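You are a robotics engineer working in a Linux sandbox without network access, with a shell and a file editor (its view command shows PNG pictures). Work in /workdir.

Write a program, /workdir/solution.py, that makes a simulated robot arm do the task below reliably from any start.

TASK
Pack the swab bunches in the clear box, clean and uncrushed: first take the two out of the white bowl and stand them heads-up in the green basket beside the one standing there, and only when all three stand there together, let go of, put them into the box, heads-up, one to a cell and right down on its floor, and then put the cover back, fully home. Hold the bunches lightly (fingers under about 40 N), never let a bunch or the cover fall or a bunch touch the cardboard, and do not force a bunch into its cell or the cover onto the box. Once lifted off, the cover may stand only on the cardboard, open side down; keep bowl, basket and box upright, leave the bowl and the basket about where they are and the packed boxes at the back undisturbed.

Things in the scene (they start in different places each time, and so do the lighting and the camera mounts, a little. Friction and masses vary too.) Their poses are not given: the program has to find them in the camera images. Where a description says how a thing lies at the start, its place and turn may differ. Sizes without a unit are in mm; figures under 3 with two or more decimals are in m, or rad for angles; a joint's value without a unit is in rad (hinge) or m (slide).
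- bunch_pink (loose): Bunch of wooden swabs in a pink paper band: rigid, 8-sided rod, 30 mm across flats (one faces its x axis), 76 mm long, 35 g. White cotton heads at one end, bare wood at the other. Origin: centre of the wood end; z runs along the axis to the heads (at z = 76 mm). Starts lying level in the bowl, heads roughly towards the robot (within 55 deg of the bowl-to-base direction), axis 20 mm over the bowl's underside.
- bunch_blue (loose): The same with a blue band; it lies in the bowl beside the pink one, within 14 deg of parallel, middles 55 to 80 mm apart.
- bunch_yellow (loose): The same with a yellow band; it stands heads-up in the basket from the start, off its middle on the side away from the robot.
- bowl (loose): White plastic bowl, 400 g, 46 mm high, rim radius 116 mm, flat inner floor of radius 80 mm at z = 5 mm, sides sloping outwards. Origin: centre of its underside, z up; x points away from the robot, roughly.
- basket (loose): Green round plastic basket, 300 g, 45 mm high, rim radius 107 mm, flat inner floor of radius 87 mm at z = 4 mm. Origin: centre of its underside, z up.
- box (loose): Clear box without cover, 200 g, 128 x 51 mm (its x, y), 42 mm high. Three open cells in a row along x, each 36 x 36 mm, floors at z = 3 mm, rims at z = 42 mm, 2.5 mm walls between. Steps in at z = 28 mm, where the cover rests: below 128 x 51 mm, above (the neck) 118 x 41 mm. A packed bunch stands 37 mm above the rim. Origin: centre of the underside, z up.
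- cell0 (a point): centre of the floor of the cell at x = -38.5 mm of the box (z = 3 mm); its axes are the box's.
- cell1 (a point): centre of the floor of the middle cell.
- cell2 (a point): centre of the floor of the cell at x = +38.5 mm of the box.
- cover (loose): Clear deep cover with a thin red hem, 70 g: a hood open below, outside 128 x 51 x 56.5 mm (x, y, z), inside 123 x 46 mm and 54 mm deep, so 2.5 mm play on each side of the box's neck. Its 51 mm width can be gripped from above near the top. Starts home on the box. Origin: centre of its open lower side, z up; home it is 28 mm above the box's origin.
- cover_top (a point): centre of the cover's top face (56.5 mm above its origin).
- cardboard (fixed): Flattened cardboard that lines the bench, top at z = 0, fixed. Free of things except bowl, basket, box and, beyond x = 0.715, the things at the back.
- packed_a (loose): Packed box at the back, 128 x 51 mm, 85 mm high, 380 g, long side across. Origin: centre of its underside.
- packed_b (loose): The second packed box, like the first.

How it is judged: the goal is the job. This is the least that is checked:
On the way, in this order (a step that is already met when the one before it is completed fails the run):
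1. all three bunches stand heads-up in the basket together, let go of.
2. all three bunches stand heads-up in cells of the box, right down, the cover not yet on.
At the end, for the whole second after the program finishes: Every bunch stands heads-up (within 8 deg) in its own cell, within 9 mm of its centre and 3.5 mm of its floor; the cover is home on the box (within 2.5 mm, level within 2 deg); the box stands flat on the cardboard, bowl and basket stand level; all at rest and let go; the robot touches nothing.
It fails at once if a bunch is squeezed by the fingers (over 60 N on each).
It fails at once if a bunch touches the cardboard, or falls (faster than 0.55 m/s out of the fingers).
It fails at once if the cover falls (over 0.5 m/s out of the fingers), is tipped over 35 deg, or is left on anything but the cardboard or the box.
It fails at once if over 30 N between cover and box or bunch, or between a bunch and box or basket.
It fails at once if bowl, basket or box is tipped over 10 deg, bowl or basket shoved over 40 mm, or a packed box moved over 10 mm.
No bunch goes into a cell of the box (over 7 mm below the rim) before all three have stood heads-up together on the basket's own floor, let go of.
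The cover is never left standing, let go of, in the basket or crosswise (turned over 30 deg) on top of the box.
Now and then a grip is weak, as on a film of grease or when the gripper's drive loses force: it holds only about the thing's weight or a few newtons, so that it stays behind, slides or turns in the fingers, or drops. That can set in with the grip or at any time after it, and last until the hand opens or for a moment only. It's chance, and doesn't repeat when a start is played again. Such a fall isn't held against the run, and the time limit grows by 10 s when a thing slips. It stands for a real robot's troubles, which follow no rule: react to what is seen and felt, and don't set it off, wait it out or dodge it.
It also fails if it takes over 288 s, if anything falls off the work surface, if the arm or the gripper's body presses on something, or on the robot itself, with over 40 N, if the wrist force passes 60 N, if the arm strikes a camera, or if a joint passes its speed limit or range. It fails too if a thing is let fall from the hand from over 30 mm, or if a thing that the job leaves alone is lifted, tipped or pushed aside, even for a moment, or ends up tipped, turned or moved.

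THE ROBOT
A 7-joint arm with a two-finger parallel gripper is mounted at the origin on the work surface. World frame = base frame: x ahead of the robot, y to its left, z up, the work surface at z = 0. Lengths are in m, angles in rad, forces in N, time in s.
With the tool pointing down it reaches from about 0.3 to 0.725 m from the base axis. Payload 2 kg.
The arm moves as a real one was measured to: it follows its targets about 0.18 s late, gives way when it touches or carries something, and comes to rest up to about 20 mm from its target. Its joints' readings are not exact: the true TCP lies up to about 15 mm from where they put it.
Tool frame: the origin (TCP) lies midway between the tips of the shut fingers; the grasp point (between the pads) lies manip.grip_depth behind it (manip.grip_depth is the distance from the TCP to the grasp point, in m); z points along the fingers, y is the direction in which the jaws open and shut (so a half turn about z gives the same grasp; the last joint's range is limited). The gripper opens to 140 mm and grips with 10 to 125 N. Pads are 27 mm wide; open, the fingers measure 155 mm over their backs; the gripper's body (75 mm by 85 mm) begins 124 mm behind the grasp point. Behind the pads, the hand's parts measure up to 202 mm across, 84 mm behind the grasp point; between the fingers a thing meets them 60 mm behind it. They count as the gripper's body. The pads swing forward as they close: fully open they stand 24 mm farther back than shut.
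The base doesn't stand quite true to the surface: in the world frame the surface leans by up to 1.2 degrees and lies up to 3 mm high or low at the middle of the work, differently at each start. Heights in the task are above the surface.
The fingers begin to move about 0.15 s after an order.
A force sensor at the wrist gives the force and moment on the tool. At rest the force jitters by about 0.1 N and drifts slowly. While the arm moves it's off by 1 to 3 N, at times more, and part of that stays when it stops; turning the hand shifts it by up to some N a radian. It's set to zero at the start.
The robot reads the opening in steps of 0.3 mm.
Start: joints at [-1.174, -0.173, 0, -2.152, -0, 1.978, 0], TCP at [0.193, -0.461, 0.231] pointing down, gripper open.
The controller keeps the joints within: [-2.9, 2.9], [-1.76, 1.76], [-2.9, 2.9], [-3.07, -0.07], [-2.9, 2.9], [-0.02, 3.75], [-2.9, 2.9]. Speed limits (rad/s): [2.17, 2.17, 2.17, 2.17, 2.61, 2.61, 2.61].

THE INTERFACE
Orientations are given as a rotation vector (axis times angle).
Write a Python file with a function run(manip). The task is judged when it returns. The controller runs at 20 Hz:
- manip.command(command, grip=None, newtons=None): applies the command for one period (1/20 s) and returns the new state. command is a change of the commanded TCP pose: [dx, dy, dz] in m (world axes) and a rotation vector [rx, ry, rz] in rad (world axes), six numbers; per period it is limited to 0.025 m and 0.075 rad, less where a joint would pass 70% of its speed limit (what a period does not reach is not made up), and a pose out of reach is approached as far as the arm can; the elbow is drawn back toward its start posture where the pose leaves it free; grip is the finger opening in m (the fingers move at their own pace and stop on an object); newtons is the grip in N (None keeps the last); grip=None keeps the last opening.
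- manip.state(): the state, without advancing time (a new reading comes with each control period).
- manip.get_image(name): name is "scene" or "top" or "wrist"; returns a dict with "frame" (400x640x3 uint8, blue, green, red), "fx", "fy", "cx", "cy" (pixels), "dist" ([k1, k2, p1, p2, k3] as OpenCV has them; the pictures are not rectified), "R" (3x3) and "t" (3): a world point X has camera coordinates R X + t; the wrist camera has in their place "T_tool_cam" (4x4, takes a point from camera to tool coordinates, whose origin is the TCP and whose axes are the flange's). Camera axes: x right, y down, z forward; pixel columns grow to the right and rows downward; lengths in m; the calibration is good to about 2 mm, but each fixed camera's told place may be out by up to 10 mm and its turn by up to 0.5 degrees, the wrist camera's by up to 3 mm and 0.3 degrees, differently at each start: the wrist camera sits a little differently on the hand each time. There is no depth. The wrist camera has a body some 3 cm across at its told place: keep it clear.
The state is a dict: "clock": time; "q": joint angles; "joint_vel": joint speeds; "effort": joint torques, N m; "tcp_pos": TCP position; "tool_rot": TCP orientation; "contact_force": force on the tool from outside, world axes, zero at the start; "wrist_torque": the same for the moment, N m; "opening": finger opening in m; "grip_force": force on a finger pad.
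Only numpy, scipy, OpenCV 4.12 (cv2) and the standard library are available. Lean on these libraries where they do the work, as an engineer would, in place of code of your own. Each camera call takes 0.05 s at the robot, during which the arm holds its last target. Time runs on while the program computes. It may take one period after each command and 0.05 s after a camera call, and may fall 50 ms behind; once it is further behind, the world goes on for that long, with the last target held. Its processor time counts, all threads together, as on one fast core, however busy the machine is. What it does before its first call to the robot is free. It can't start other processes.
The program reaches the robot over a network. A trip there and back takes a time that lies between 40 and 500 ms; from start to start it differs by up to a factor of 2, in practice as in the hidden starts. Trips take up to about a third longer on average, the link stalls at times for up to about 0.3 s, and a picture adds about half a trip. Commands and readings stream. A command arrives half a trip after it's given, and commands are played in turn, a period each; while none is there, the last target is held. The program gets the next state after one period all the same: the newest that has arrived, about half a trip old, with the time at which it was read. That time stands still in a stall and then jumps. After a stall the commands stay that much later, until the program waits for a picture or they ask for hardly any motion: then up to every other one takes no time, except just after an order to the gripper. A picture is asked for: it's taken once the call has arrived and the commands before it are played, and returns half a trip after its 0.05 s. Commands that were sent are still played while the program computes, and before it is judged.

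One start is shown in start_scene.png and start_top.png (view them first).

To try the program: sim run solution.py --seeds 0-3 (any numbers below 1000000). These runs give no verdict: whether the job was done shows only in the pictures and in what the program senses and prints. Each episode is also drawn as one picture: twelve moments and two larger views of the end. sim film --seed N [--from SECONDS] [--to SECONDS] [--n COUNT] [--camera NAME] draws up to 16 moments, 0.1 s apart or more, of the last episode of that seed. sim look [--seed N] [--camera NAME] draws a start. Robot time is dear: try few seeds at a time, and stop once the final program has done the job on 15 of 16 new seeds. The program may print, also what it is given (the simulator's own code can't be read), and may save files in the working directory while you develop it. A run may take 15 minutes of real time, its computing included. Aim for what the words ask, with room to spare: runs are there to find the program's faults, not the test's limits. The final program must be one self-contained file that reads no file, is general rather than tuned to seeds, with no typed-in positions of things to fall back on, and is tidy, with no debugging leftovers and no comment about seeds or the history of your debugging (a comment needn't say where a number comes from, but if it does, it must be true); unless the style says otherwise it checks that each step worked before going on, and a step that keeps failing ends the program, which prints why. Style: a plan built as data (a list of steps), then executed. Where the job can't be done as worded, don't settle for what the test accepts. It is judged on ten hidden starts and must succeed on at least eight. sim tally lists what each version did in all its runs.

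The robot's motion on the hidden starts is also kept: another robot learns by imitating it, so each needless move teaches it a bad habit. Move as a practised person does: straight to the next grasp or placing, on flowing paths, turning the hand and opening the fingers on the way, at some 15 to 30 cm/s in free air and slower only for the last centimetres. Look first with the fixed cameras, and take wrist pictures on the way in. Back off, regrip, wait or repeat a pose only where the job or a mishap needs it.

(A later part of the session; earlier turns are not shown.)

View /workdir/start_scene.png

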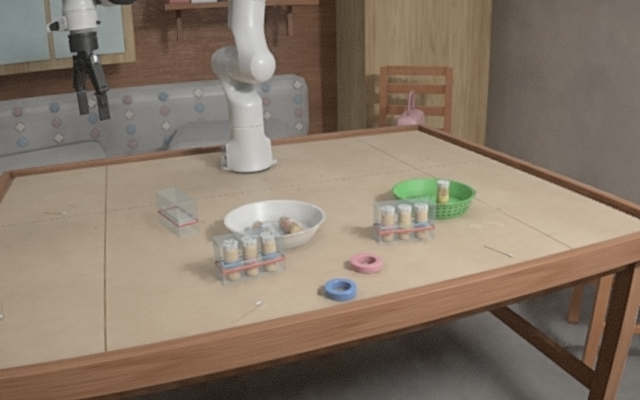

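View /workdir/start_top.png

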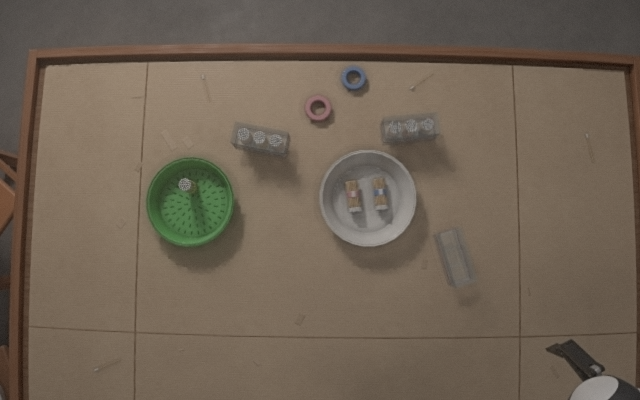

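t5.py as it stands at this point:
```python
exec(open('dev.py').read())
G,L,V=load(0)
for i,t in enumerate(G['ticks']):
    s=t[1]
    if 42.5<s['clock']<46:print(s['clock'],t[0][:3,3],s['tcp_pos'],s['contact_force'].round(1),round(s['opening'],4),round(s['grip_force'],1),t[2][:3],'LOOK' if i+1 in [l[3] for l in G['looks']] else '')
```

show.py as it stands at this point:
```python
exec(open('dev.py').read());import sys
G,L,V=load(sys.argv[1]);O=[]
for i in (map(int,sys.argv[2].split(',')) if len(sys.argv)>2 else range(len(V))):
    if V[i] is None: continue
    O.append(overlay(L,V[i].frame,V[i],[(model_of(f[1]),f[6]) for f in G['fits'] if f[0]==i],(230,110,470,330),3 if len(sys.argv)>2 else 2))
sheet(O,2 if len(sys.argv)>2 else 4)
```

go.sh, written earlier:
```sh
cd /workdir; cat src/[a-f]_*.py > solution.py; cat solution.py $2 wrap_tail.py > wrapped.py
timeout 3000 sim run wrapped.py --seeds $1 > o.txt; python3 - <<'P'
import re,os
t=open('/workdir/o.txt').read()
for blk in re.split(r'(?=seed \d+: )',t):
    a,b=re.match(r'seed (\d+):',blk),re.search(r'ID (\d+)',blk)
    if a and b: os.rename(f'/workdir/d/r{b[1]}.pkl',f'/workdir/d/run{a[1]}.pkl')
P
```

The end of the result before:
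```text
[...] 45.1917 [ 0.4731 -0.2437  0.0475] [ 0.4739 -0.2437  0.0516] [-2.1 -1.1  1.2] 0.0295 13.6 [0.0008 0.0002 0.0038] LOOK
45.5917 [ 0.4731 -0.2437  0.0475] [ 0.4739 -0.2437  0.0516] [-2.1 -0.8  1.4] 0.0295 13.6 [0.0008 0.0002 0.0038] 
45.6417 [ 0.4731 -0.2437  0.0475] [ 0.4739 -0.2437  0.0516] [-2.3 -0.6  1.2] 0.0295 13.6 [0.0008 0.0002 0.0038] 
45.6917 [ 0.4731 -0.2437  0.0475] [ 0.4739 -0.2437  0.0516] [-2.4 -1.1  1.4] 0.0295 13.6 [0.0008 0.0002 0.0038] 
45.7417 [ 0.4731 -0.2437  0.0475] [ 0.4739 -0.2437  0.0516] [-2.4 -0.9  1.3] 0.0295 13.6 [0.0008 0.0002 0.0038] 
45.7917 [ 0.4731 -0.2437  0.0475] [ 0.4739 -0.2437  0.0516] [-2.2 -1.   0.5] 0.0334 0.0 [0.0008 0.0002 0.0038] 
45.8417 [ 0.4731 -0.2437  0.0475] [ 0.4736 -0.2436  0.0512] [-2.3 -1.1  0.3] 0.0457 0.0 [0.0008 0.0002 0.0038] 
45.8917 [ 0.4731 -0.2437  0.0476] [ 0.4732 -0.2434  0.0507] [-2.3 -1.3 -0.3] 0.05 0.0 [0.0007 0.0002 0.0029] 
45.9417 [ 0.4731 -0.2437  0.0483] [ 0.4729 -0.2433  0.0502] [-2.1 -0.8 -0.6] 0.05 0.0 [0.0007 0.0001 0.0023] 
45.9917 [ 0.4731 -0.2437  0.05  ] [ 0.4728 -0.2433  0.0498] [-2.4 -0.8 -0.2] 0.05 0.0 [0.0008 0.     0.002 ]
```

```bash
cd /workdir; sed -i 's/-0.011 \* up/-0.015 * up/' src/f_job.py; cat > ov.py <<'E'

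def _mb(s,view):
    fit(view, open_box_model, s.box, (0.003, 0.003, 3e-4, 5e-4, 5e-4, 0.012),0.01,[b.body for b in s.those(IN_CELL) + s.those(IN_HAND)])
Job.measure_box=_mb
E
bash go.sh 1-4 ov.py; cat o.txt
```

```text
seed 1: ran (77.43 s, 0.97 s of it while the program computed)
  peaks (forces smoothed over 0.04 s; joint_speed as a share of its limit): {'wrist_N': 6.99, 'joint_speed': 0.48}
  printed:
       0.0 s  lift the cover
          fit cover_model 0.75 [  4.7 -20.4   4.6 -19.   15.4  -7.7]
       4.6 s  stand the cover on the cardboard
          fit cover_model 0.95 [-0.7 -0.2  0.6  0.4 -2.7  0.8]
          down True [-0.9 -1.1 -1.9] open 50.0 23.4
       7.3 s  pick up bunch 2
          fit bowl_model 0.75 [ 17.8 -12.9   5.9   6.2  -4.8  -0. ]
          fit headless_bunch_model 0.64 [ -0.1  -2.3   0.4 -32.5   1.6  -0. ]
      11.7 s  stand bunch 2 in the basket
              the bunch has slipped out of the fingers
      12.5 s  search for the bunch
          fit bowl_model 1.0 [-1.3 -0.5  0.5 -0.  -0.1  8.7]
          fit basket_model 0.67 [-2.8 -1.2  0.4  0.3  0.1 20.1]
          fit headless_bunch_model 0.72 [  0.   -2.1   1.9 -21.   -1.7   0. ]
          fit headless_bunch_model 0.95 [   0.    -1.9    1.4 -132.9   -2.2    0. ]
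          fit headless_bunch_model 0.81 [ -0.   -1.4   0.4 -31.4  -0.3   0. ]
          fit headless_bunch_model 0.94 [  0.    3.5   1.5 112.8  -2.2  -0. ]
          fit bunch_model 0.27 [  -0.    -3.2    4.7 -261.     0.2   -0. ]
      15.0 s  pick up bunch 2
          fit bowl_model 0.84 [ 16.  -16.6   3.5   6.2  -6.5   0. ]
          fit headless_bunch_model 0.81 [ -1.6  -1.    2.8 -25.8 -14.3   0. ]
      19.1 s  stand bunch 2 in the basket
          fit bunch_model 0.67 [ 0.3 -0.3 -2.8  0.5 11.2 -0. ]
          fit basket_model 1.0 [ 12.4 -20.1  -2.8  -2.1  -0.7   0. ]
          down True [-0.3 -0.5 -0.1] open 28.5 22.8
      24.0 s  pick up bunch 3
          fit bowl_model 0.9 [ 0.3 -2.7  0.6  5.6 -9.7  0. ]
          fit headless_bunch_model 0.56 [-1.7 -0.7  2.5 -4.9 -4.5  0. ]
      28.6 s  stand bunch 3 in the basket
          fit bunch_model 0.36 [ 0.2  0.  -0.6 -0.8 18.1  0. ]
          fit bunch_model 0.46 [ 1.6 -0.1 -3.1 -2.1 31.8  0. ]
          fit bunch_model 0.48 [  7.3  -0.1  -2.6  -0.8 -54.6  -0. ]
          fit bunch_model 0.48 [  6.9  -0.1  -6.2  -1.1 -53.   -0. ]
          fit bunch_model 0.4 [  4.   -0.4  -2.5  -1.8 -15.1  -0. ]
          fit basket_model 0.91 [13.8 10.3  8.9 12.2 -6.6 -0. ]
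          fit bunch_model 0.62 [ 1.5  0.1 -2.5 -1.2 10.5  0. ]
          down False [ 6.1 -2.3 28.2] open 28.5 21.8
              the bunch does not come down on the basket's floor
      33.1 s  stand bunch 3 in the basket
          fit bunch_model 0.64 [ 0.4 -0.1 -1.2  0.  12.5  0. ]
          fit basket_model 0.9 [ -0.2  -0.5   2.5   7.6 -14.7  -0. ]
          down True [0.7 0.5 0.4] open 28.5 21.9
      36.3 s  take a bunch for cell 2
          fit basket_model 0.71 [-5.  -4.6 -4.9 -2.9  1.8  0. ]
          fit heads_model 0.75 [ 2.  -5.7 -0.3  0.  -0.   0. ]
          fit heads_model 0.75 [-4.3 -2.6 -0.2  0.  -0.   0. ]
          fit heads_model 0.93 [ 1.2 -1.   0.  -0.  -0.  -0. ]
      40.6 s  put a bunch in cell 2
          fit bunch_model 0.67 [-2.1 -0.  -0.3 -0.1  1.3  0. ]
          fit open_box_model 0.84 [-0.2 -1.2 -0.  -0.   0.  -5.6]
          down True [-1.   0.4 -1. ] open 30.5 21.7
      46.7 s  take a bunch for cell 1
          fit basket_model 0.89 [3.3 1.  0.5 4.2 2.1 0. ]
          fit heads_model 0.54 [-0.6  0.8 -0.1  0.  -0.  -0. ]
      51.5 s  put a bunch in cell 1
          fit bunch_model 0.64 [-0.7 -0.  -1.2 -0.3 -2.1 -0. ]
          fit open_box_model 0.9 [-3.6 -0.1 -0.1 -0.  -0.   6.2]
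          down True [-1.1  0.3 -1. ] open 28.8 23.6
      57.6 s  take a bunch for cell 0
          fit basket_model 0.91 [-0.3 -0.8 -0.9  9.  -3.1  0. ]
          fit heads_model 0.71 [-1.3  0.1 -0.2  0.  -0.   0. ]
      62.2 s  put a bunch in cell 0
          fit bunch_model 0.72 [-1.2  0.  -0.6 -0.4 -0.1 -0. ]
          fit open_box_model 0.8 [-5.6 -0.2 -0.1 -0.  -0.   5.8]
          down True [-0.6  0.1 -1.6] open 28.8 22.5
      68.1 s  check the cells
          fit open_box_model 0.6 [-4.6  0.5 -0.1 -0.  -0.  -9.3]
          fit heads_model 0.43 [ 2.5 -1.4 -0.2 -0.  -0.  -0. ]
          fit heads_model 0.54 [ 0.  -1.6 -0.2 -0.  -0.  -0. ]
          fit heads_model 0.54 [ 0.9 -3.5 -0.2  0.  -0.   0. ]
      69.1 s  pick up the cover
          fit cover_model 0.84 [-1.5 -1.8  0.4 -0.9  0.8 -2.2]
      71.6 s  put the cover on the box
          fit cover_model 0.82 [-1.3 -0.2  0.6 -0.3 -7.9  0.4]
          down True [0.2 0.4 1. ] open 50.0 23.0
      75.1 s  check the cover
          fit cover_model 0.86 [ 0.9  0.1  1.   2.2  1.3 -0.8]
    Done: the three bunches are packed and the cover is home.
    ID 75976268
seed 2: ran (65.08 s, 0.5 s of it while the program computed)
  peaks (forces smoothed over 0.04 s; joint_speed as a share of its limit): {'wrist_N': 7.96, 'joint_speed': 0.51}
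  printed:
       0.0 s  lift the cover
          fit cover_model 0.75 [-1.1 -8.6 -1.1 -4.2 -8.1 18.6]
       4.5 s  stand the cover on the cardboard
          fit cover_model 0.86 [ 0.3 -0.4 -0.2  0.4 -6.9  0.6]
          down True [-0.2  0.1  1.5] open 50.0 24.0
       7.3 s  pick up bunch 2
          fit bowl_model 0.88 [-1.   1.8  7.3 14.3 -7.9  0. ]
          fit headless_bunch_model 0.52 [-0.1  1.6  3.1 27.2  1.6  0. ]
      11.7 s  stand bunch 2 in the basket
          fit bunch_model 0.59 [ 2.1 -0.1 -1.3  1.1 14.  -0. ]
          fit basket_model 0.98 [ 6.5 -0.8  7.2 -0.6 -9.1  0. ]
          down True [ 0.   0.4 -0.5] open 28.5 22.3
      16.5 s  pick up bunch 3
          fit bowl_model 0.88 [  0.9  -0.5  -2.   16.8 -10.5  -0. ]
          fit headless_bunch_model 0.64 [-0.1  2.4  0.  15.6  2.3  0. ]
      21.9 s  stand bunch 3 in the basket
          fit bunch_model 0.61 [-0.5 -0.  -1.   0.3 15.5 -0. ]
          fit basket_model 1.0 [-15.4  -1.1 -15.1   2.3   5.1  -0. ]
          down True [-0.1 -0.2  0.7] open 28.8 21.9
      27.1 s  take a bunch for cell 2
          fit basket_model 0.9 [ 9.3 -8.8  6.8 -0.8 -2.9  0. ]
          fit heads_model 0.86 [-2.2 -3.  -0.1 -0.  -0.  -0. ]
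          fit heads_model 0.68 [ 4.4 -2.8 -0.2  0.  -0.   0. ]
          fit heads_model 0.86 [-0.1  1.1  0.   0.  -0.  -0. ]
      31.6 s  put a bunch in cell 2
          fit bunch_model 0.79 [-1.  -0.1  2.9  0.  -1.1 -0. ]
          fit open_box_model 0.93 [-1.3 -1.2 -0.1 -0.  -0.  -0. ]
          down True [-0.  -0.2 -2. ] open 29.8 23.0
      37.2 s  take a bunch for cell 1
          fit basket_model 0.88 [ 1.2  3.6  3.4 -1.5 -1.3  0. ]
          fit heads_model 0.75 [ 0.4 -0.2 -0.2  0.  -0.  -0. ]
      41.2 s  put a bunch in cell 1
          fit bunch_model 0.75 [-0.1  0.1  0.6  0.3 -3.8  0. ]
          fit open_box_model 0.95 [-2.5 -0.1 -0.  -0.  -0.   2.7]
          down True [-0.7 -0.  -0.7] open 29.1 22.5
      46.4 s  take a bunch for cell 0
          fit basket_model 0.95 [-0.7 -1.1 -1.3 -2.4 -5.5  0. ]
          fit heads_model 0.64 [ 0.5 -0.4 -0.2 -0.  -0.  -0. ]
      50.1 s  put a bunch in cell 0
          fit bunch_model 0.62 [ 0.3 -0.1 -1.6  0.2 -2.   0. ]
          fit open_box_model 0.82 [ 1.1  0.5 -0.  -0.  -0.   0.6]
          down True [-0.9  0.  -1.9] open 29.1 22.8
      55.2 s  check the cells
          fit open_box_model 0.68 [-1.2  0.5 -0.  -0.   0.  -5.2]
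          fit heads_model 0.43 [-0.2 -0.1 -0.2  0.  -0.  -0. ]
          fit heads_model 0.39 [ 2.7 -1.2 -0.2 -0.  -0.   0. ]
          fit heads_model 0.39 [ 1.7 -2.  -0.1  0.  -0.  -0. ]
      56.3 s  pick up the cover
          fit cover_model 0.93 [ 2.  -1.8  0.8 -1.8  0.2 -2.7]
      59.0 s  put the cover on the box
          fit cover_model 0.87 [ 0.8 -0.4 -0.3 -0.3 -7.   0.5]
          down True [-0.4 -0.3  0.2] open 50.0 23.6
      62.7 s  check the cover
          fit cover_model 0.79 [ 2.   1.5 -0.4 -0.5 -9.7 -7.6]
    Done: the three bunches are packed and the cover is home.
    ID 77620432
seed 3: ran (13.14 s, 0.3 s of it while the program computed)
  peaks (forces smoothed over 0.04 s; joint_speed as a share of its limit): {'wrist_N': 7.26, 'joint_speed': 0.7}
  printed:
       0.0 s  lift the cover
          fit cover_model 0.96 [  0.7  -0.9  -1.9 -23.3  -9.9   5.1]
       4.5 s  stand the cover on the cardboard
          fit cover_model 0.91 [-2.  -0.3 -0.5  0.5  0.4  1.4]
          down True [-0.2  0.4 -2. ] open 50.0 22.8
       7.4 s  pick up bunch 2
          fit bowl_model 0.85 [  8.5  12.5   4.9  23.4 -16.9  -0. ]
          fit headless_bunch_model 0.66 [ -0.2  -2.4   0.5 -16.5   2.3  -0. ]
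              the path leaves the arm's reach
      11.7 s  pick up bunch 2
    Stopped: no hand pose for the next move is within reach and clear of the things.
    ID 75289187
seed 4: ran (70.16 s, 0.57 s of it while the program computed)
  peaks (forces smoothed over 0.04 s; joint_speed as a share of its limit): {'wrist_N': 7.19, 'joint_speed': 0.52}
  printed:
       0.0 s  lift the cover
          fit cover_model 0.85 [  0.6 -15.6   8.4 -14.3   8.3  13.9]
       4.7 s  stand the cover on the cardboard
          fit cover_model 0.88 [-1.3 -0.3 -0.   1.2 -7.1 -0.3]
          down True [-0.7 -0.4 -1.9] open 50.0 23.4
       7.7 s  pick up bunch 2
          fit bowl_model 0.87 [11.  -2.7  9.1  6.2 -7.9 -0. ]
          fit headless_bunch_model 0.56 [-0.2 -1.3  0.7  7.4  2.7  0. ]
      12.6 s  stand bunch 2 in the basket
          fit bunch_model 0.76 [ 3.5  0.1 -0.1  0.3 11.7 -0. ]
          fit basket_model 0.94 [  2.1 -11.2  -3.7  -0.5   6.6  -0. ]
          down True [ 1.2 -0.7 -0.2] open 28.5 22.1
      17.4 s  pick up bunch 3
          fit bowl_model 0.95 [ 2.3 -2.1 -1.1  4.4 -6.9  0. ]
          fit headless_bunch_model 0.7 [-0.1 -1.6  0.9  4.6  2.5  0. ]
      22.1 s  stand bunch 3 in the basket
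          fit bunch_model 0.68 [ 1.6 -0.2  0.8  0.2 13.6 -0. ]
          fit basket_model 0.74 [ 15.   -4.9  11.1   8.5 -12.9  -0. ]
          down True [-0.4  1.1  2.4] open 28.8 22.4
      26.9 s  take a bunch for cell 2
          fit basket_model 0.87 [-6.   1.1 -1.8  2.   1.8 -0. ]
          fit heads_model 0.89 [-1.3  0.7 -0.2  0.  -0.  -0. ]
          fit heads_model 0.71 [ 3.2 -8.3 -0.3  0.   0.   0. ]
          fit heads_model 1.0 [-0.5  3.2  0.  -0.  -0.   0. ]
      31.4 s  put a bunch in cell 2
          fit bunch_model 0.71 [-1.7  0.1 -0.  -0.1 -2.  -0. ]
          fit open_box_model 0.92 [-1.4 -1.  -0.1 -0.   0.  -5.5]
          down True [-1.   0.3 -1.4] open 30.1 21.9
      36.2 s  take a bunch for cell 1
          fit basket_model 0.8 [ 1.4 -0.6  1.1 -3.4  2.5 -0. ]
          fit heads_model 0.61 [-0.5  0.  -0.2  0.  -0.   0. ]
      39.8 s  put a bunch in cell 1
          fit bunch_model 0.67 [-0.6  0.  -0.5 -0.6 -1.6 -0. ]
          fit open_box_model 0.97 [-2.6 -0.4 -0.1 -0.  -0.  -5.7]
          down True [-0.8  0.2  1.9] open 28.8 24.0
      44.5 s  take a bunch for cell 0
          fit basket_model 0.97 [ 0.5  0.8 -4.2 -2.9 -4.7  0. ]
          fit heads_model 0.71 [ 1.8 -1.6 -0.2  0.  -0.   0. ]
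      47.8 s  put a bunch in cell 0
              the bunch has slipped out of the fingers
      48.7 s  search for the bunch
          fit bowl_model 1.0 [-0.2  0.7  0.6  0.3 -0.1  5.6]
          fit basket_model 0.83 [ 0.8  1.   0.4 -0.  -0.2 -3.8]
          fit bunch_model 0.15 [  -0.   -10.9    3.4 -161.3   -0.3    0. ]
          fit bunch_model 0.33 [ -0.   -7.   -1.2 -46.3  -0.4   0. ]
          fit bunch_model 0.29 [ -0.1  -3.5  -3.2 -98.4  -1.1   0. ]
      51.5 s  take a bunch for cell 0
          fit basket_model 0.89 [ 12.2 -13.4   2.2   0.4  -5.2   0. ]
          fit heads_model 0.88 [ 3.1 -4.2 -0.2  0.  -0.  -0. ]
      55.5 s  put a bunch in cell 0
          fit bunch_model 0.5 [ 0.5  0.1 -0.8  0.3 -4.4  0. ]
          fit open_box_model 0.83 [-5.7  0.5 -0.1 -0.  -0.   0.2]
          down True [-0.9  0.1 -5.5] open 30.5 22.4
      60.4 s  check the cells
          fit open_box_model 0.65 [-4.   0.9 -0.1 -0.   0.  -8.1]
          fit heads_model 0.36 [-1.5 -0.9 -0.2  0.  -0.   0. ]
          fit heads_model 0.39 [-0.  -2.1 -0.2 -0.  -0.   0. ]
          fit heads_model 0.32 [ 2.7 -0.8 -0.2  0.  -0.   0. ]
      61.5 s  pick up the cover
          fit cover_model 0.84 [-1.5 -2.1  1.2 -2.1  0.8 -7.8]
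      64.1 s  put the cover on the box
          fit cover_model 0.87 [ -1.8  -0.1  -0.3   0.5 -10.2   1. ]
          down True [-0.3  0.4  0.4] open 50.0 23.1
      67.8 s  check the cover
          fit cover_model 0.85 [ 2.4  0.5  1.2  4.1 -4.9 -2.6]
    Done: the three bunches are packed and the cover is home.
    ID 77609801
seed 1 drawn, picture: /workdir/pics/film_37_1.png
seed 2 drawn, picture: /workdir/pics/film_37_2.png
seed 3 drawn, picture: /workdir/pics/film_37_3.png
seed 4 drawn, picture: /workdir/pics/film_37_4.png
4 run
```

```bash
cd /workdir; cat > t5.py <<'E'
exec(open('dev.py').read());import sys
G,L,V=load(sys.argv[1])
for i,t in enumerate(G['ticks']):
    s=t[1]
    if float(sys.argv[2])<s['clock']<float(sys.argv[3]) and i%int(sys.argv[4])==0:print(round(s['clock'],2),t[0][:3,3].round(3),s['tcp_pos'].round(3),s['contact_force'].round(1),round(s['opening'],4),round(s['grip_force'],1),s['q'].round(2),t[4].round(2),'LOOK' if i+1 in [l[3] for l in G['looks']] else '')
E
python3 t5.py 3 8 14 3; python3 t5.py 1 10.9 12.6 1| cut -c1-90; python3 t5.py 4 47.3 48.8 1| cut -c1-90; sim film --seed 1 --from 30.5 --to 33.5 --n 6
```

```text
8.07 [ 0.541 -0.281  0.106] [ 0.543 -0.292  0.051] [ 0.2 -0.7 -0.7] 0.0708 0.0 [-0.53  0.34  0.04 -1.98 -0.03  2.35 -1.  ] [-0.52  0.23  0.04 -1.99 -0.01  2.26 -1.  ] 
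8.22 [ 0.538 -0.256  0.126] [ 0.545 -0.293  0.078] [-1.  -0.5  0.1] 0.0708 0.0 [-0.53  0.31  0.04 -1.96 -0.02  2.3  -1.  ] [-0.51  0.14  0.05 -2.07  0.04  2.28 -0.99] 
8.38 [ 0.533 -0.218  0.135] [ 0.546 -0.285  0.102] [-0.1 -2.5  1.3] 0.0708 0.0 [-0.52  0.25  0.04 -1.98 -0.    2.27 -1.  ] [-0.49  0.03  0.07 -2.2   0.11  2.36 -0.97] 
8.53 [ 0.527 -0.176  0.135] [ 0.542 -0.26   0.122] [ 0.7 -1.8  0.4] 0.0702 0.0 [-0.51  0.17  0.04 -2.04  0.04  2.28 -0.99] [-0.47 -0.07  0.09 -2.35  0.2   2.46 -0.95] 
8.68 [ 0.522 -0.135  0.135] [ 0.541 -0.223  0.131] [ 0.1 -0.6  2. ] 0.048 0.0 [-0.48  0.07  0.05 -2.17  0.12  2.36 -0.98] [-0.42 -0.16  0.11 -2.49  0.31  2.56 -0.94] 
8.82 [ 0.516 -0.093  0.135] [ 0.535 -0.179  0.131] [-2.6  0.1 -1.1] 0.048 0.0 [-0.45 -0.03  0.07 -2.32  0.2   2.45 -0.96] [-0.35 -0.24  0.12 -2.61  0.42  2.66 -0.93] 
8.97 [ 0.51  -0.052  0.135] [ 0.529 -0.135  0.132] [ 2.9 -1.6 -0.4] 0.048 0.0 [-0.41 -0.12  0.09 -2.46  0.3   2.55 -0.94] [-0.26 -0.32  0.14 -2.72  0.55  2.78 -0.92] 
9.12 [ 0.505 -0.01   0.135] [ 0.522 -0.092  0.133] [ 0.4 -1.2 -1.3] 0.048 0.0 [-0.34 -0.21  0.11 -2.58  0.42  2.66 -0.93] [-0.13 -0.37  0.14 -2.82  0.69  2.91 -0.9 ] 
9.28 [0.5   0.025 0.134] [ 0.515 -0.049  0.132] [-2.1 -1.1 -0.5] 0.048 0.0 [-0.25 -0.29  0.13 -2.7   0.54  2.78 -0.91] [ 0.03 -0.39  0.12 -2.88  0.82  3.05 -0.88] 
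9.43 [0.498 0.043 0.13 ] [ 0.507 -0.007  0.13 ] [-2.5 -0.1  0.3] 0.048 0.0 [-0.12 -0.34  0.14 -2.81  0.69  2.92 -0.9 ] [ 0.19 -0.37  0.05 -2.91  0.91  3.15 -0.89] 
9.57 [0.497 0.053 0.125] [0.498 0.024 0.126] [-1.4  1.2  0.8] 0.048 0.0 [ 0.02 -0.36  0.13 -2.88  0.83  3.05 -0.89] [ 0.34 -0.35 -0.05 -2.92  0.94  3.23 -0.89] 
9.72 [0.496 0.059 0.121] [0.494 0.033 0.125] [-1.1 -0.5 -0.7] 0.048 0.0 [ 0.15 -0.36  0.07 -2.9   0.92  3.13 -0.91] [ 0.5  -0.34 -0.19 -2.93  0.93  3.3  -0.87] 
9.88 [0.495 0.065 0.115] [0.495 0.04  0.128] [-0.6 -0.9 -0.3] 0.048 0.0 [ 0.29 -0.35 -0.03 -2.91  1.    3.2  -0.96] [ 0.67 -0.33 -0.35 -2.95  0.85  3.38 -0.8 ] 
10.03 [0.494 0.071 0.106] [0.495 0.05  0.126] [-0.8  1.3 -0.3] 0.048 0.0 [ 0.48 -0.35 -0.18 -2.92  1.04  3.28 -0.98] [ 0.83 -0.31 -0.52 -2.98  0.7   3.46 -0.67] 
10.17 [0.494 0.074 0.095] [0.493 0.056 0.119] [-0.8  0.4 -0.2] 0.048 0.0 [ 0.7  -0.34 -0.37 -2.93  1.01  3.37 -0.95] [ 0.94 -0.27 -0.67 -3.    0.54  3.52 -0.54] 
10.32 [0.494 0.074 0.091] [0.492 0.058 0.106] [-1.1 -1.6 -0.1] 0.048 0.0 [ 0.9  -0.32 -0.58 -2.96  0.86  3.46 -0.83] [ 0.96 -0.25 -0.72 -3.01  0.45  3.53 -0.48] 
10.78 [0.494 0.074 0.09 ] [0.493 0.071 0.096] [-0.9  0.  -1.4] 0.048 0.0 [ 1.1  -0.3  -0.82 -2.99  0.64  3.54 -0.66] [ 0.93 -0.24 -0.69 -3.01  0.43  3.53 -0.45] 
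10.93 [0.501 0.079 0.09 ] [0.493 0.071 0.095] [-0.8 -0.9  0.4] 0.048 0.0 [ 1.1  -0.3  -0.83 -2.99  0.64  3.54 -0.65] [ 0.93 -0.21 -0.68 -2.99  0.4   3.52 -0.41] 
11.07 [0.511 0.085 0.09 ] [0.492 0.074 0.09 ] [-1.9  0.3 -1.3] 0.048 0.0 [ 1.12 -0.28 -0.83 -2.99  0.64  3.54 -0.64] [ 0.95 -0.17 -0.71 -2.96  0.33  3.52 -0.34] 
11.22 [0.519 0.091 0.086] [0.501 0.076 0.089] [-1.1  0.1  0.6] 0.048 0.0 [ 1.17 -0.24 -0.88 -2.96  0.59  3.54 -0.59] [ 0.98 -0.12 -0.77 -2.94  0.19  3.54 -0.23] 
11.38 [0.521 0.092 0.074] [0.513 0.082 0.087] [0.2 1.6 0.9] 0.048 0.0 [ 1.25 -0.2  -0.98 -2.94  0.49  3.54 -0.5 ] [ 1.01 -0.05 -0.86 -2.94 -0.02  3.58 -0.05] 
11.53 [0.521 0.092 0.06 ] [0.518 0.081 0.077] [-0.8 -0.6 -0.8] 0.048 0.0 [ 1.36 -0.14 -1.16 -2.93  0.28  3.55 -0.34] [ 0.96  0.05 -0.86 -2.93 -0.2   3.65  0.12] 
11.68 [0.521 0.092 0.047] [0.52  0.088 0.072] [-0.7 -0.8 -0.7] 0.048 0.0 [ 1.44 -0.07 -1.29 -2.93  0.03  3.57 -0.12] [ 0.88  0.14 -0.8  -2.91 -0.29  3.72  0.22] 
10.94 [0.587 0.022 0.044] [0.584 0.022 0.061] [0.3 2.9 1.7] 0.048 0.0 [-0.14  0.07  0.19 -
10.98 [0.587 0.022 0.04 ] [0.584 0.022 0.057] [0.2 1.6 1.3] 0.048 0.0 [-0.13  0.08  0.19 -
11.03 [0.587 0.022 0.035] [0.584 0.021 0.053] [-0.6  1.5  1.6] 0.048 0.0 [-0.13  0.09  0.1
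11.09 [0.587 0.022 0.031] [0.584 0.02  0.049] [-0.8  0.6  1.3] 0.048 0.0 [-0.13  0.11  0.1
11.13 [0.587 0.022 0.027] [0.584 0.02  0.045] [-0.3  1.8  0.6] 0.048 0.0 [-0.13  0.12  0.2
11.18 [0.587 0.022 0.024] [0.584 0.02  0.041] [-0.5  1.7  1.2] 0.048 0.0 [-0.13  0.13  0.2
11.23 [0.587 0.022 0.022] [0.584 0.02  0.037] [-0.2  2.2  1. ] 0.048 0.0 [-0.14  0.14  0.2
11.29 [0.587 0.022 0.022] [0.585 0.021 0.032] [-0.2  2.3  0.5] 0.048 0.0 [-0.14  0.16  0.2
11.33 [0.587 0.022 0.022] [0.585 0.021 0.029] [-0.3  3.1 -0.1] 0.048 0.0 [-0.14  0.17  0.2
11.38 [0.587 0.022 0.022] [0.585 0.022 0.026] [ 0.1  1.9 -0. ] 0.048 0.0 [-0.14  0.17  0.2
11.44 [0.587 0.022 0.022] [0.586 0.022 0.025] [-0.   0.9 -0.4] 0.048 0.0 [-0.14  0.18  0.2
11.48 [0.587 0.022 0.022] [0.586 0.022 0.026] [0.2 1.9 0.1] 0.048 0.0 [-0.14  0.18  0.21 -
11.54 [0.587 0.022 0.022] [0.587 0.022 0.026] [-0.3  1.4  1.2] 0.048 0.0 [-0.14  0.18  0.2
11.58 [0.587 0.022 0.022] [0.588 0.022 0.026] [0.2 1.6 1. ] 0.0457 0.0 [-0.14  0.18  0.21 
11.64 [0.587 0.022 0.022] [0.588 0.022 0.026] [0.1 1.1 1.2] 0.0318 0.0 [-0.14  0.18  0.21 
11.69 [0.587 0.022 0.022] [0.589 0.023 0.026] [-0.2  1.6  0.1] 0.0285 22.3 [-0.14  0.18  0
11.73 [0.587 0.022 0.022] [0.589 0.023 0.026] [-0.6  1.4  2. ] 0.0285 22.5 [-0.14  0.18  0
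11.78 [0.587 0.022 0.022] [0.589 0.023 0.026] [-0.3  1.5  1.7] 0.0285 22.5 [-0.14  0.18  0
11.84 [0.587 0.022 0.022] [0.589 0.023 0.026] [-0.1  1.3  1.8] 0.0285 22.2 [-0.14  0.18  0
11.88 [0.587 0.022 0.024] [0.589 0.023 0.026] [-0.6  1.8  2.1] 0.0285 22.3 [-0.15  0.18  0
11.94 [0.587 0.022 0.027] [0.589 0.023 0.026] [0.7 1.4 1.9] 0.0298 3.6 [-0.15  0.18  0.22 
11.98 [0.587 0.022 0.032] [0.588 0.023 0.025] [ 0.5  1.  -0.2] 0.0298 1.2 [-0.15  0.19  0.
12.04 [0.587 0.022 0.038] [0.587 0.022 0.024] [ 0.1  1.4 -0.5] 0.0298 0.8 [-0.15  0.19  0.
12.09 [0.587 0.022 0.046] [0.587 0.022 0.025] [ 0.9  2.  -1.3] 0.0298 0.8 [-0.15  0.18  0.
12.14 [0.587 0.022 0.054] [0.587 0.022 0.027] [ 0.2  2.9 -1.6] 0.0298 0.7 [-0.15  0.18  0.
12.18 [0.587 0.022 0.062] [0.586 0.022 0.03 ] [-0.4  2.3 -0.6] 0.0298 0.6 [-0.15  0.16  0.
12.23 [0.586 0.023 0.071] [0.586 0.021 0.036] [-0.5  3.  -0.2] 0.0295 0.0 [-0.14  0.14  0.
12.34 [0.585 0.025 0.086] [0.587 0.019 0.055] [1.4 0.3 0.2] 0.001 0.0 [-0.14  0.09  0.19 -
12.38 [0.585 0.025 0.091] [0.587 0.019 0.062] [0.7 0.9 0.1] 0.0 0.0 [-0.13  0.07  0.18 -2.
12.44 [0.585 0.026 0.095] [0.586 0.021 0.071] [0.2 0.4 0.7] 0.0 0.0 [-0.13  0.05  0.18 -2.
12.48 [0.585 0.026 0.096] [0.586 0.023 0.077] [-1.4  2.3  2.1] 0.0 0.0 [-0.13  0.03  0.18 
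12.54 [0.585 0.026 0.096] [0.586 0.025 0.084] [-0.5  2.1  3.2] 0.0 0.0 [-0.12  0.01  0.17 
12.54 [0.585 0.026 0.096] [0.586 0.025 0.084] [-0.5  2.1  3.2] 0.0 0.0 [-0.12  0.01  0.17 
12.58 [0.585 0.026 0.096] [0.586 0.026 0.087] [0.6 2.6 2. ] 0.0 0.0 [-0.12  0.01  0.17 -2.
47.33 [ 0.642 -0.052  0.059] [ 0.641 -0.052  0.068] [ 0.6 -0.1 -0.5] 0.052 0.0 [-0.1   0.4
47.38 [ 0.642 -0.052  0.059] [ 0.641 -0.052  0.064] [ 1.2 -0.5 -0.4] 0.052 0.0 [-0.1   0.4
47.44 [ 0.642 -0.052  0.059] [ 0.641 -0.052  0.061] [ 1.5  0.  -1.5] 0.052 0.0 [-0.1   0.4
47.48 [ 0.642 -0.052  0.059] [ 0.641 -0.053  0.06 ] [ 1.2 -0.9 -0.9] 0.052 0.0 [-0.1   0.4
47.53 [ 0.642 -0.052  0.059] [ 0.641 -0.053  0.06 ] [ 1.  -0.7 -0.3] 0.052 0.0 [-0.1   0.4
47.58 [ 0.642 -0.052  0.059] [ 0.641 -0.053  0.06 ] [ 0.7 -0.1  0.1] 0.052 0.0 [-0.1   0.4
47.63 [ 0.642 -0.052  0.059] [ 0.641 -0.053  0.06 ] [ 1.  -1.1  0.2] 0.052 0.0 [-0.1   0.4
47.69 [ 0.642 -0.052  0.059] [ 0.642 -0.053  0.06 ] [ 1.5 -0.7  0.1] 0.0401 0.0 [-0.1   0.
47.73 [ 0.642 -0.052  0.059] [ 0.642 -0.053  0.06 ] [ 0.6 -0.6  3. ] 0.0298 11.7 [-0.1   0
47.78 [ 0.642 -0.052  0.059] [ 0.643 -0.053  0.06 ] [ 1.3 -0.5  1.8] 0.0295 22.5 [-0.1   0
47.83 [ 0.642 -0.052  0.059] [ 0.643 -0.053  0.06 ] [ 1.4 -0.1  0.9] 0.0295 22.3 [-0.1   0
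47.88 [ 0.642 -0.052  0.06 ] [ 0.643 -0.053  0.06 ] [ 1.2 -0.2  1. ] 0.0295 22.3 [-0.1   0
47.94 [ 0.642 -0.052  0.061] [ 0.643 -0.053  0.06 ] [ 1.6 -0.4  0.6] 0.0288 25.3 [-0.1   0
47.98 [ 0.642 -0.052  0.064] [ 0.643 -0.053  0.06 ] [ 1.6 -0.5 -0.4] 0.0295 11.4 [-0.1   0
48.03 [ 0.642 -0.052  0.069] [ 0.642 -0.053  0.06 ] [ 1.1 -0.3  0.2] 0.0298 2.3 [-0.1   0.
48.08 [ 0.642 -0.052  0.075] [ 0.642 -0.053  0.06 ] [ 1.4 -0.5  0.3] 0.0298 1.3 [-0.1   0.
48.14 [ 0.642 -0.052  0.083] [ 0.643 -0.053  0.06 ] [ 0.8 -0.4 -1.1] 0.0298 1.2 [-0.1   0.
48.18 [ 0.642 -0.052  0.091] [ 0.642 -0.053  0.061] [ 1.4 -0.2 -0.7] 0.0298 1.2 [-0.1   0.
48.23 [ 0.642 -0.053  0.099] [ 0.642 -0.053  0.064] [ 0.9 -0.7 -0.8] 0.0298 1.1 [-0.1   0.
48.28 [ 0.641 -0.053  0.108] [ 0.641 -0.053  0.07 ] [ 0.5 -1.2 -1.9] 0.0298 1.0 [-0.1   0.
48.33 [ 0.639 -0.054  0.116] [ 0.642 -0.053  0.077] [ 1.9 -1.5 -1.5] 0.0298 0.8 [-0.1   0.
48.39 [ 0.637 -0.055  0.125] [ 0.642 -0.053  0.087] [ 1.5 -0.9 -1.2] 0.0298 0.0 [-0.1   0.
48.48 [ 0.629 -0.06   0.14 ] [ 0.643 -0.054  0.103] [ 4.3  0.1 -0.6] 0.001 0.0 [-0.1   0.3
48.54 [ 0.627 -0.061  0.145] [ 0.643 -0.054  0.112] [ 3.6 -1.  -0.4] 0.0 0.0 [-0.1   0.36 
48.59 [ 0.625 -0.062  0.148] [ 0.641 -0.056  0.121] [ 1.1  0.3 -1. ] 0.0 0.0 [-0.1   0.35 
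48.63 [ 0.624 -0.063  0.15 ] [ 0.639 -0.057  0.128] [ 0.3  1.4 -0.3] 0.0 0.0 [-0.1   0.33 
48.69 [ 0.624 -0.063  0.15 ] [ 0.635 -0.06   0.137] [ 1.3 -0.7  0.7] 0.0 0.0 [-0.1   0.31 
48.69 [ 0.624 -0.063  0.15 ] [ 0.635 -0.06   0.137] [ 1.3 -0.7  0.7] 0.0 0.0 [-0.1   0.31 
48.74 [ 0.624 -0.063  0.15 ] [ 0.633 -0.062  0.142] [ 0.6 -2.2 -0.1] 0.0 0.0 [-0.1   0.3  
48.79 [ 0.624 -0.063  0.151] [ 0.63  -0.064  0.146] [ 1.4 -1.1  1.1] 0.0 0.0 [-0.1   0.29 
picture: /workdir/pics/part_0_1.png
```

View /workdir/pics/part_0_1.png

```bash
cd /workdir; python3 t5.py 1 31.4 33.2 1 | cut -c1-130; python3 show.py 1
```

View /workdir/pics/m.png

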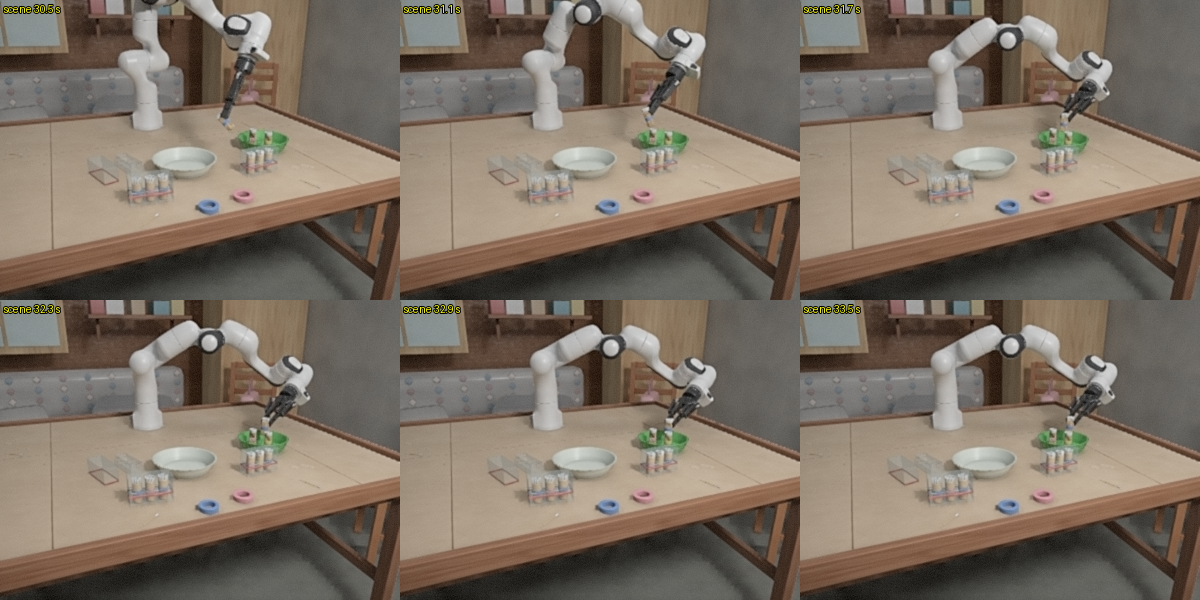

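```text
31.43 [0.47  0.399 0.137] [0.48  0.366 0.154] [-2.8  2.6  1.7] 0.0285 21.8 [ 0.92  0.8   0.24 -1.28 -0.91  1.29 -0.61] [ 1.02  0.9
31.47 [0.469 0.403 0.131] [0.478 0.374 0.151] [-2.6  4.6 -0.6] 0.0285 21.8 [ 0.95  0.83  0.23 -1.25 -0.92  1.28 -0.64] [ 1.04  0.9
31.52 [0.468 0.406 0.125] [0.475 0.383 0.146] [-2.6  4.8 -1.3] 0.0285 21.8 [ 0.99  0.86  0.21 -1.21 -0.93  1.27 -0.68] [ 1.06  1. 
31.57 [0.468 0.408 0.119] [0.472 0.391 0.139] [-1.4  3.6 -3.1] 0.0285 21.8 [ 1.02  0.9   0.19 -1.18 -0.94  1.26 -0.71] [ 1.07  1.0
31.62 [0.467 0.409 0.114] [0.47  0.397 0.132] [-2.3  2.9 -5. ] 0.0285 21.8 [ 1.04  0.92  0.17 -1.16 -0.94  1.26 -0.74] [ 1.08  1.0
31.67 [0.467 0.409 0.109] [0.468 0.401 0.127] [-2.   2.5 -4.3] 0.0285 21.8 [ 1.06  0.94  0.16 -1.14 -0.94  1.26 -0.75] [ 1.09  1.0
31.72 [0.467 0.409 0.107] [0.467 0.404 0.121] [-3.7  3.  -2.2] 0.0285 21.8 [ 1.07  0.97  0.15 -1.12 -0.94  1.26 -0.76] [ 1.1   1.0
31.77 [0.467 0.409 0.105] [0.466 0.406 0.116] [-2.3  2.2 -2.4] 0.0285 21.8 [ 1.09  0.98  0.14 -1.11 -0.94  1.26 -0.77] [ 1.1   1.0
31.82 [0.467 0.409 0.104] [0.466 0.407 0.111] [-3.6  2.8 -2.2] 0.0285 21.8 [ 1.09  1.    0.13 -1.1  -0.93  1.27 -0.78] [ 1.11  1.0
31.87 [0.467 0.409 0.104] [0.466 0.407 0.106] [-2.1  2.5 -2.3] 0.0285 21.8 [ 1.1   1.01  0.12 -1.09 -0.93  1.27 -0.78] [ 1.12  1.0
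32.47 [0.467 0.409 0.104] [0.468 0.409 0.103] [-2.2  2.6 -1.9] 0.0285 21.8 [ 1.13  1.02  0.06 -1.07 -0.88  1.29 -0.8 ] [ 1.12  1.0
32.51 [0.468 0.41  0.104] [0.468 0.409 0.103] [-2.   2.5 -1.7] 0.0285 21.8 [ 1.13  1.02  0.06 -1.07 -0.88  1.29 -0.8 ] [ 1.13  1.0
32.57 [0.47  0.412 0.104] [0.468 0.409 0.103] [-2.   2.4 -2. ] 0.0285 21.8 [ 1.13  1.02  0.06 -1.07 -0.88  1.29 -0.8 ] [ 1.14  1.0
32.62 [0.472 0.414 0.104] [0.469 0.409 0.103] [-2.5  2.5 -2.3] 0.0285 21.8 [ 1.13  1.02  0.06 -1.07 -0.88  1.29 -0.8 ] [ 1.15  1.0
32.66 [0.475 0.417 0.103] [0.469 0.409 0.103] [-2.6  1.6 -1.9] 0.0285 21.8 [ 1.13  1.02  0.06 -1.07 -0.88  1.29 -0.8 ] [ 1.16  1.1
32.71 [0.478 0.419 0.102] [0.469 0.41  0.103] [-3.3  1.3 -1.9] 0.0285 21.8 [ 1.14  1.03  0.05 -1.06 -0.87  1.29 -0.8 ] [ 1.17  1.1
32.76 [0.48  0.421 0.099] [0.471 0.412 0.103] [-3.9  2.1 -0.7] 0.0285 21.8 [ 1.14  1.04  0.03 -1.04 -0.87  1.29 -0.82] [ 1.17  1.1
32.82 [0.481 0.421 0.096] [0.475 0.415 0.102] [-2.   3.2 -2.2] 0.0285 21.8 [ 1.15  1.06  0.02 -1.   -0.86  1.29 -0.83] [ 1.18  1.1
32.87 [0.481 0.422 0.093] [0.478 0.417 0.102] [-1.5  3.5 -0.2] 0.0285 21.8 [ 1.16  1.08 -0.   -0.96 -0.85  1.28 -0.85] [ 1.19  1.1
32.91 [0.481 0.421 0.09 ] [0.48  0.418 0.101] [-1.1  3.9  0.7] 0.0285 21.8 [ 1.17  1.1  -0.01 -0.93 -0.85  1.27 -0.86] [ 1.19  1.2
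33.14 [0.48  0.418 0.102] [0.48  0.416 0.086] [-2.7  2.3 -3. ] 0.0285 21.8 [ 1.2   1.16 -0.06 -0.89 -0.83  1.27 -0.88] [ 1.19  1.1
33.18 [0.48  0.418 0.103] [0.479 0.416 0.084] [-1.9  2.2 -2.4] 0.0285 21.8 [ 1.2   1.17 -0.07 -0.89 -0.82  1.27 -0.88] [ 1.19  1.1
```

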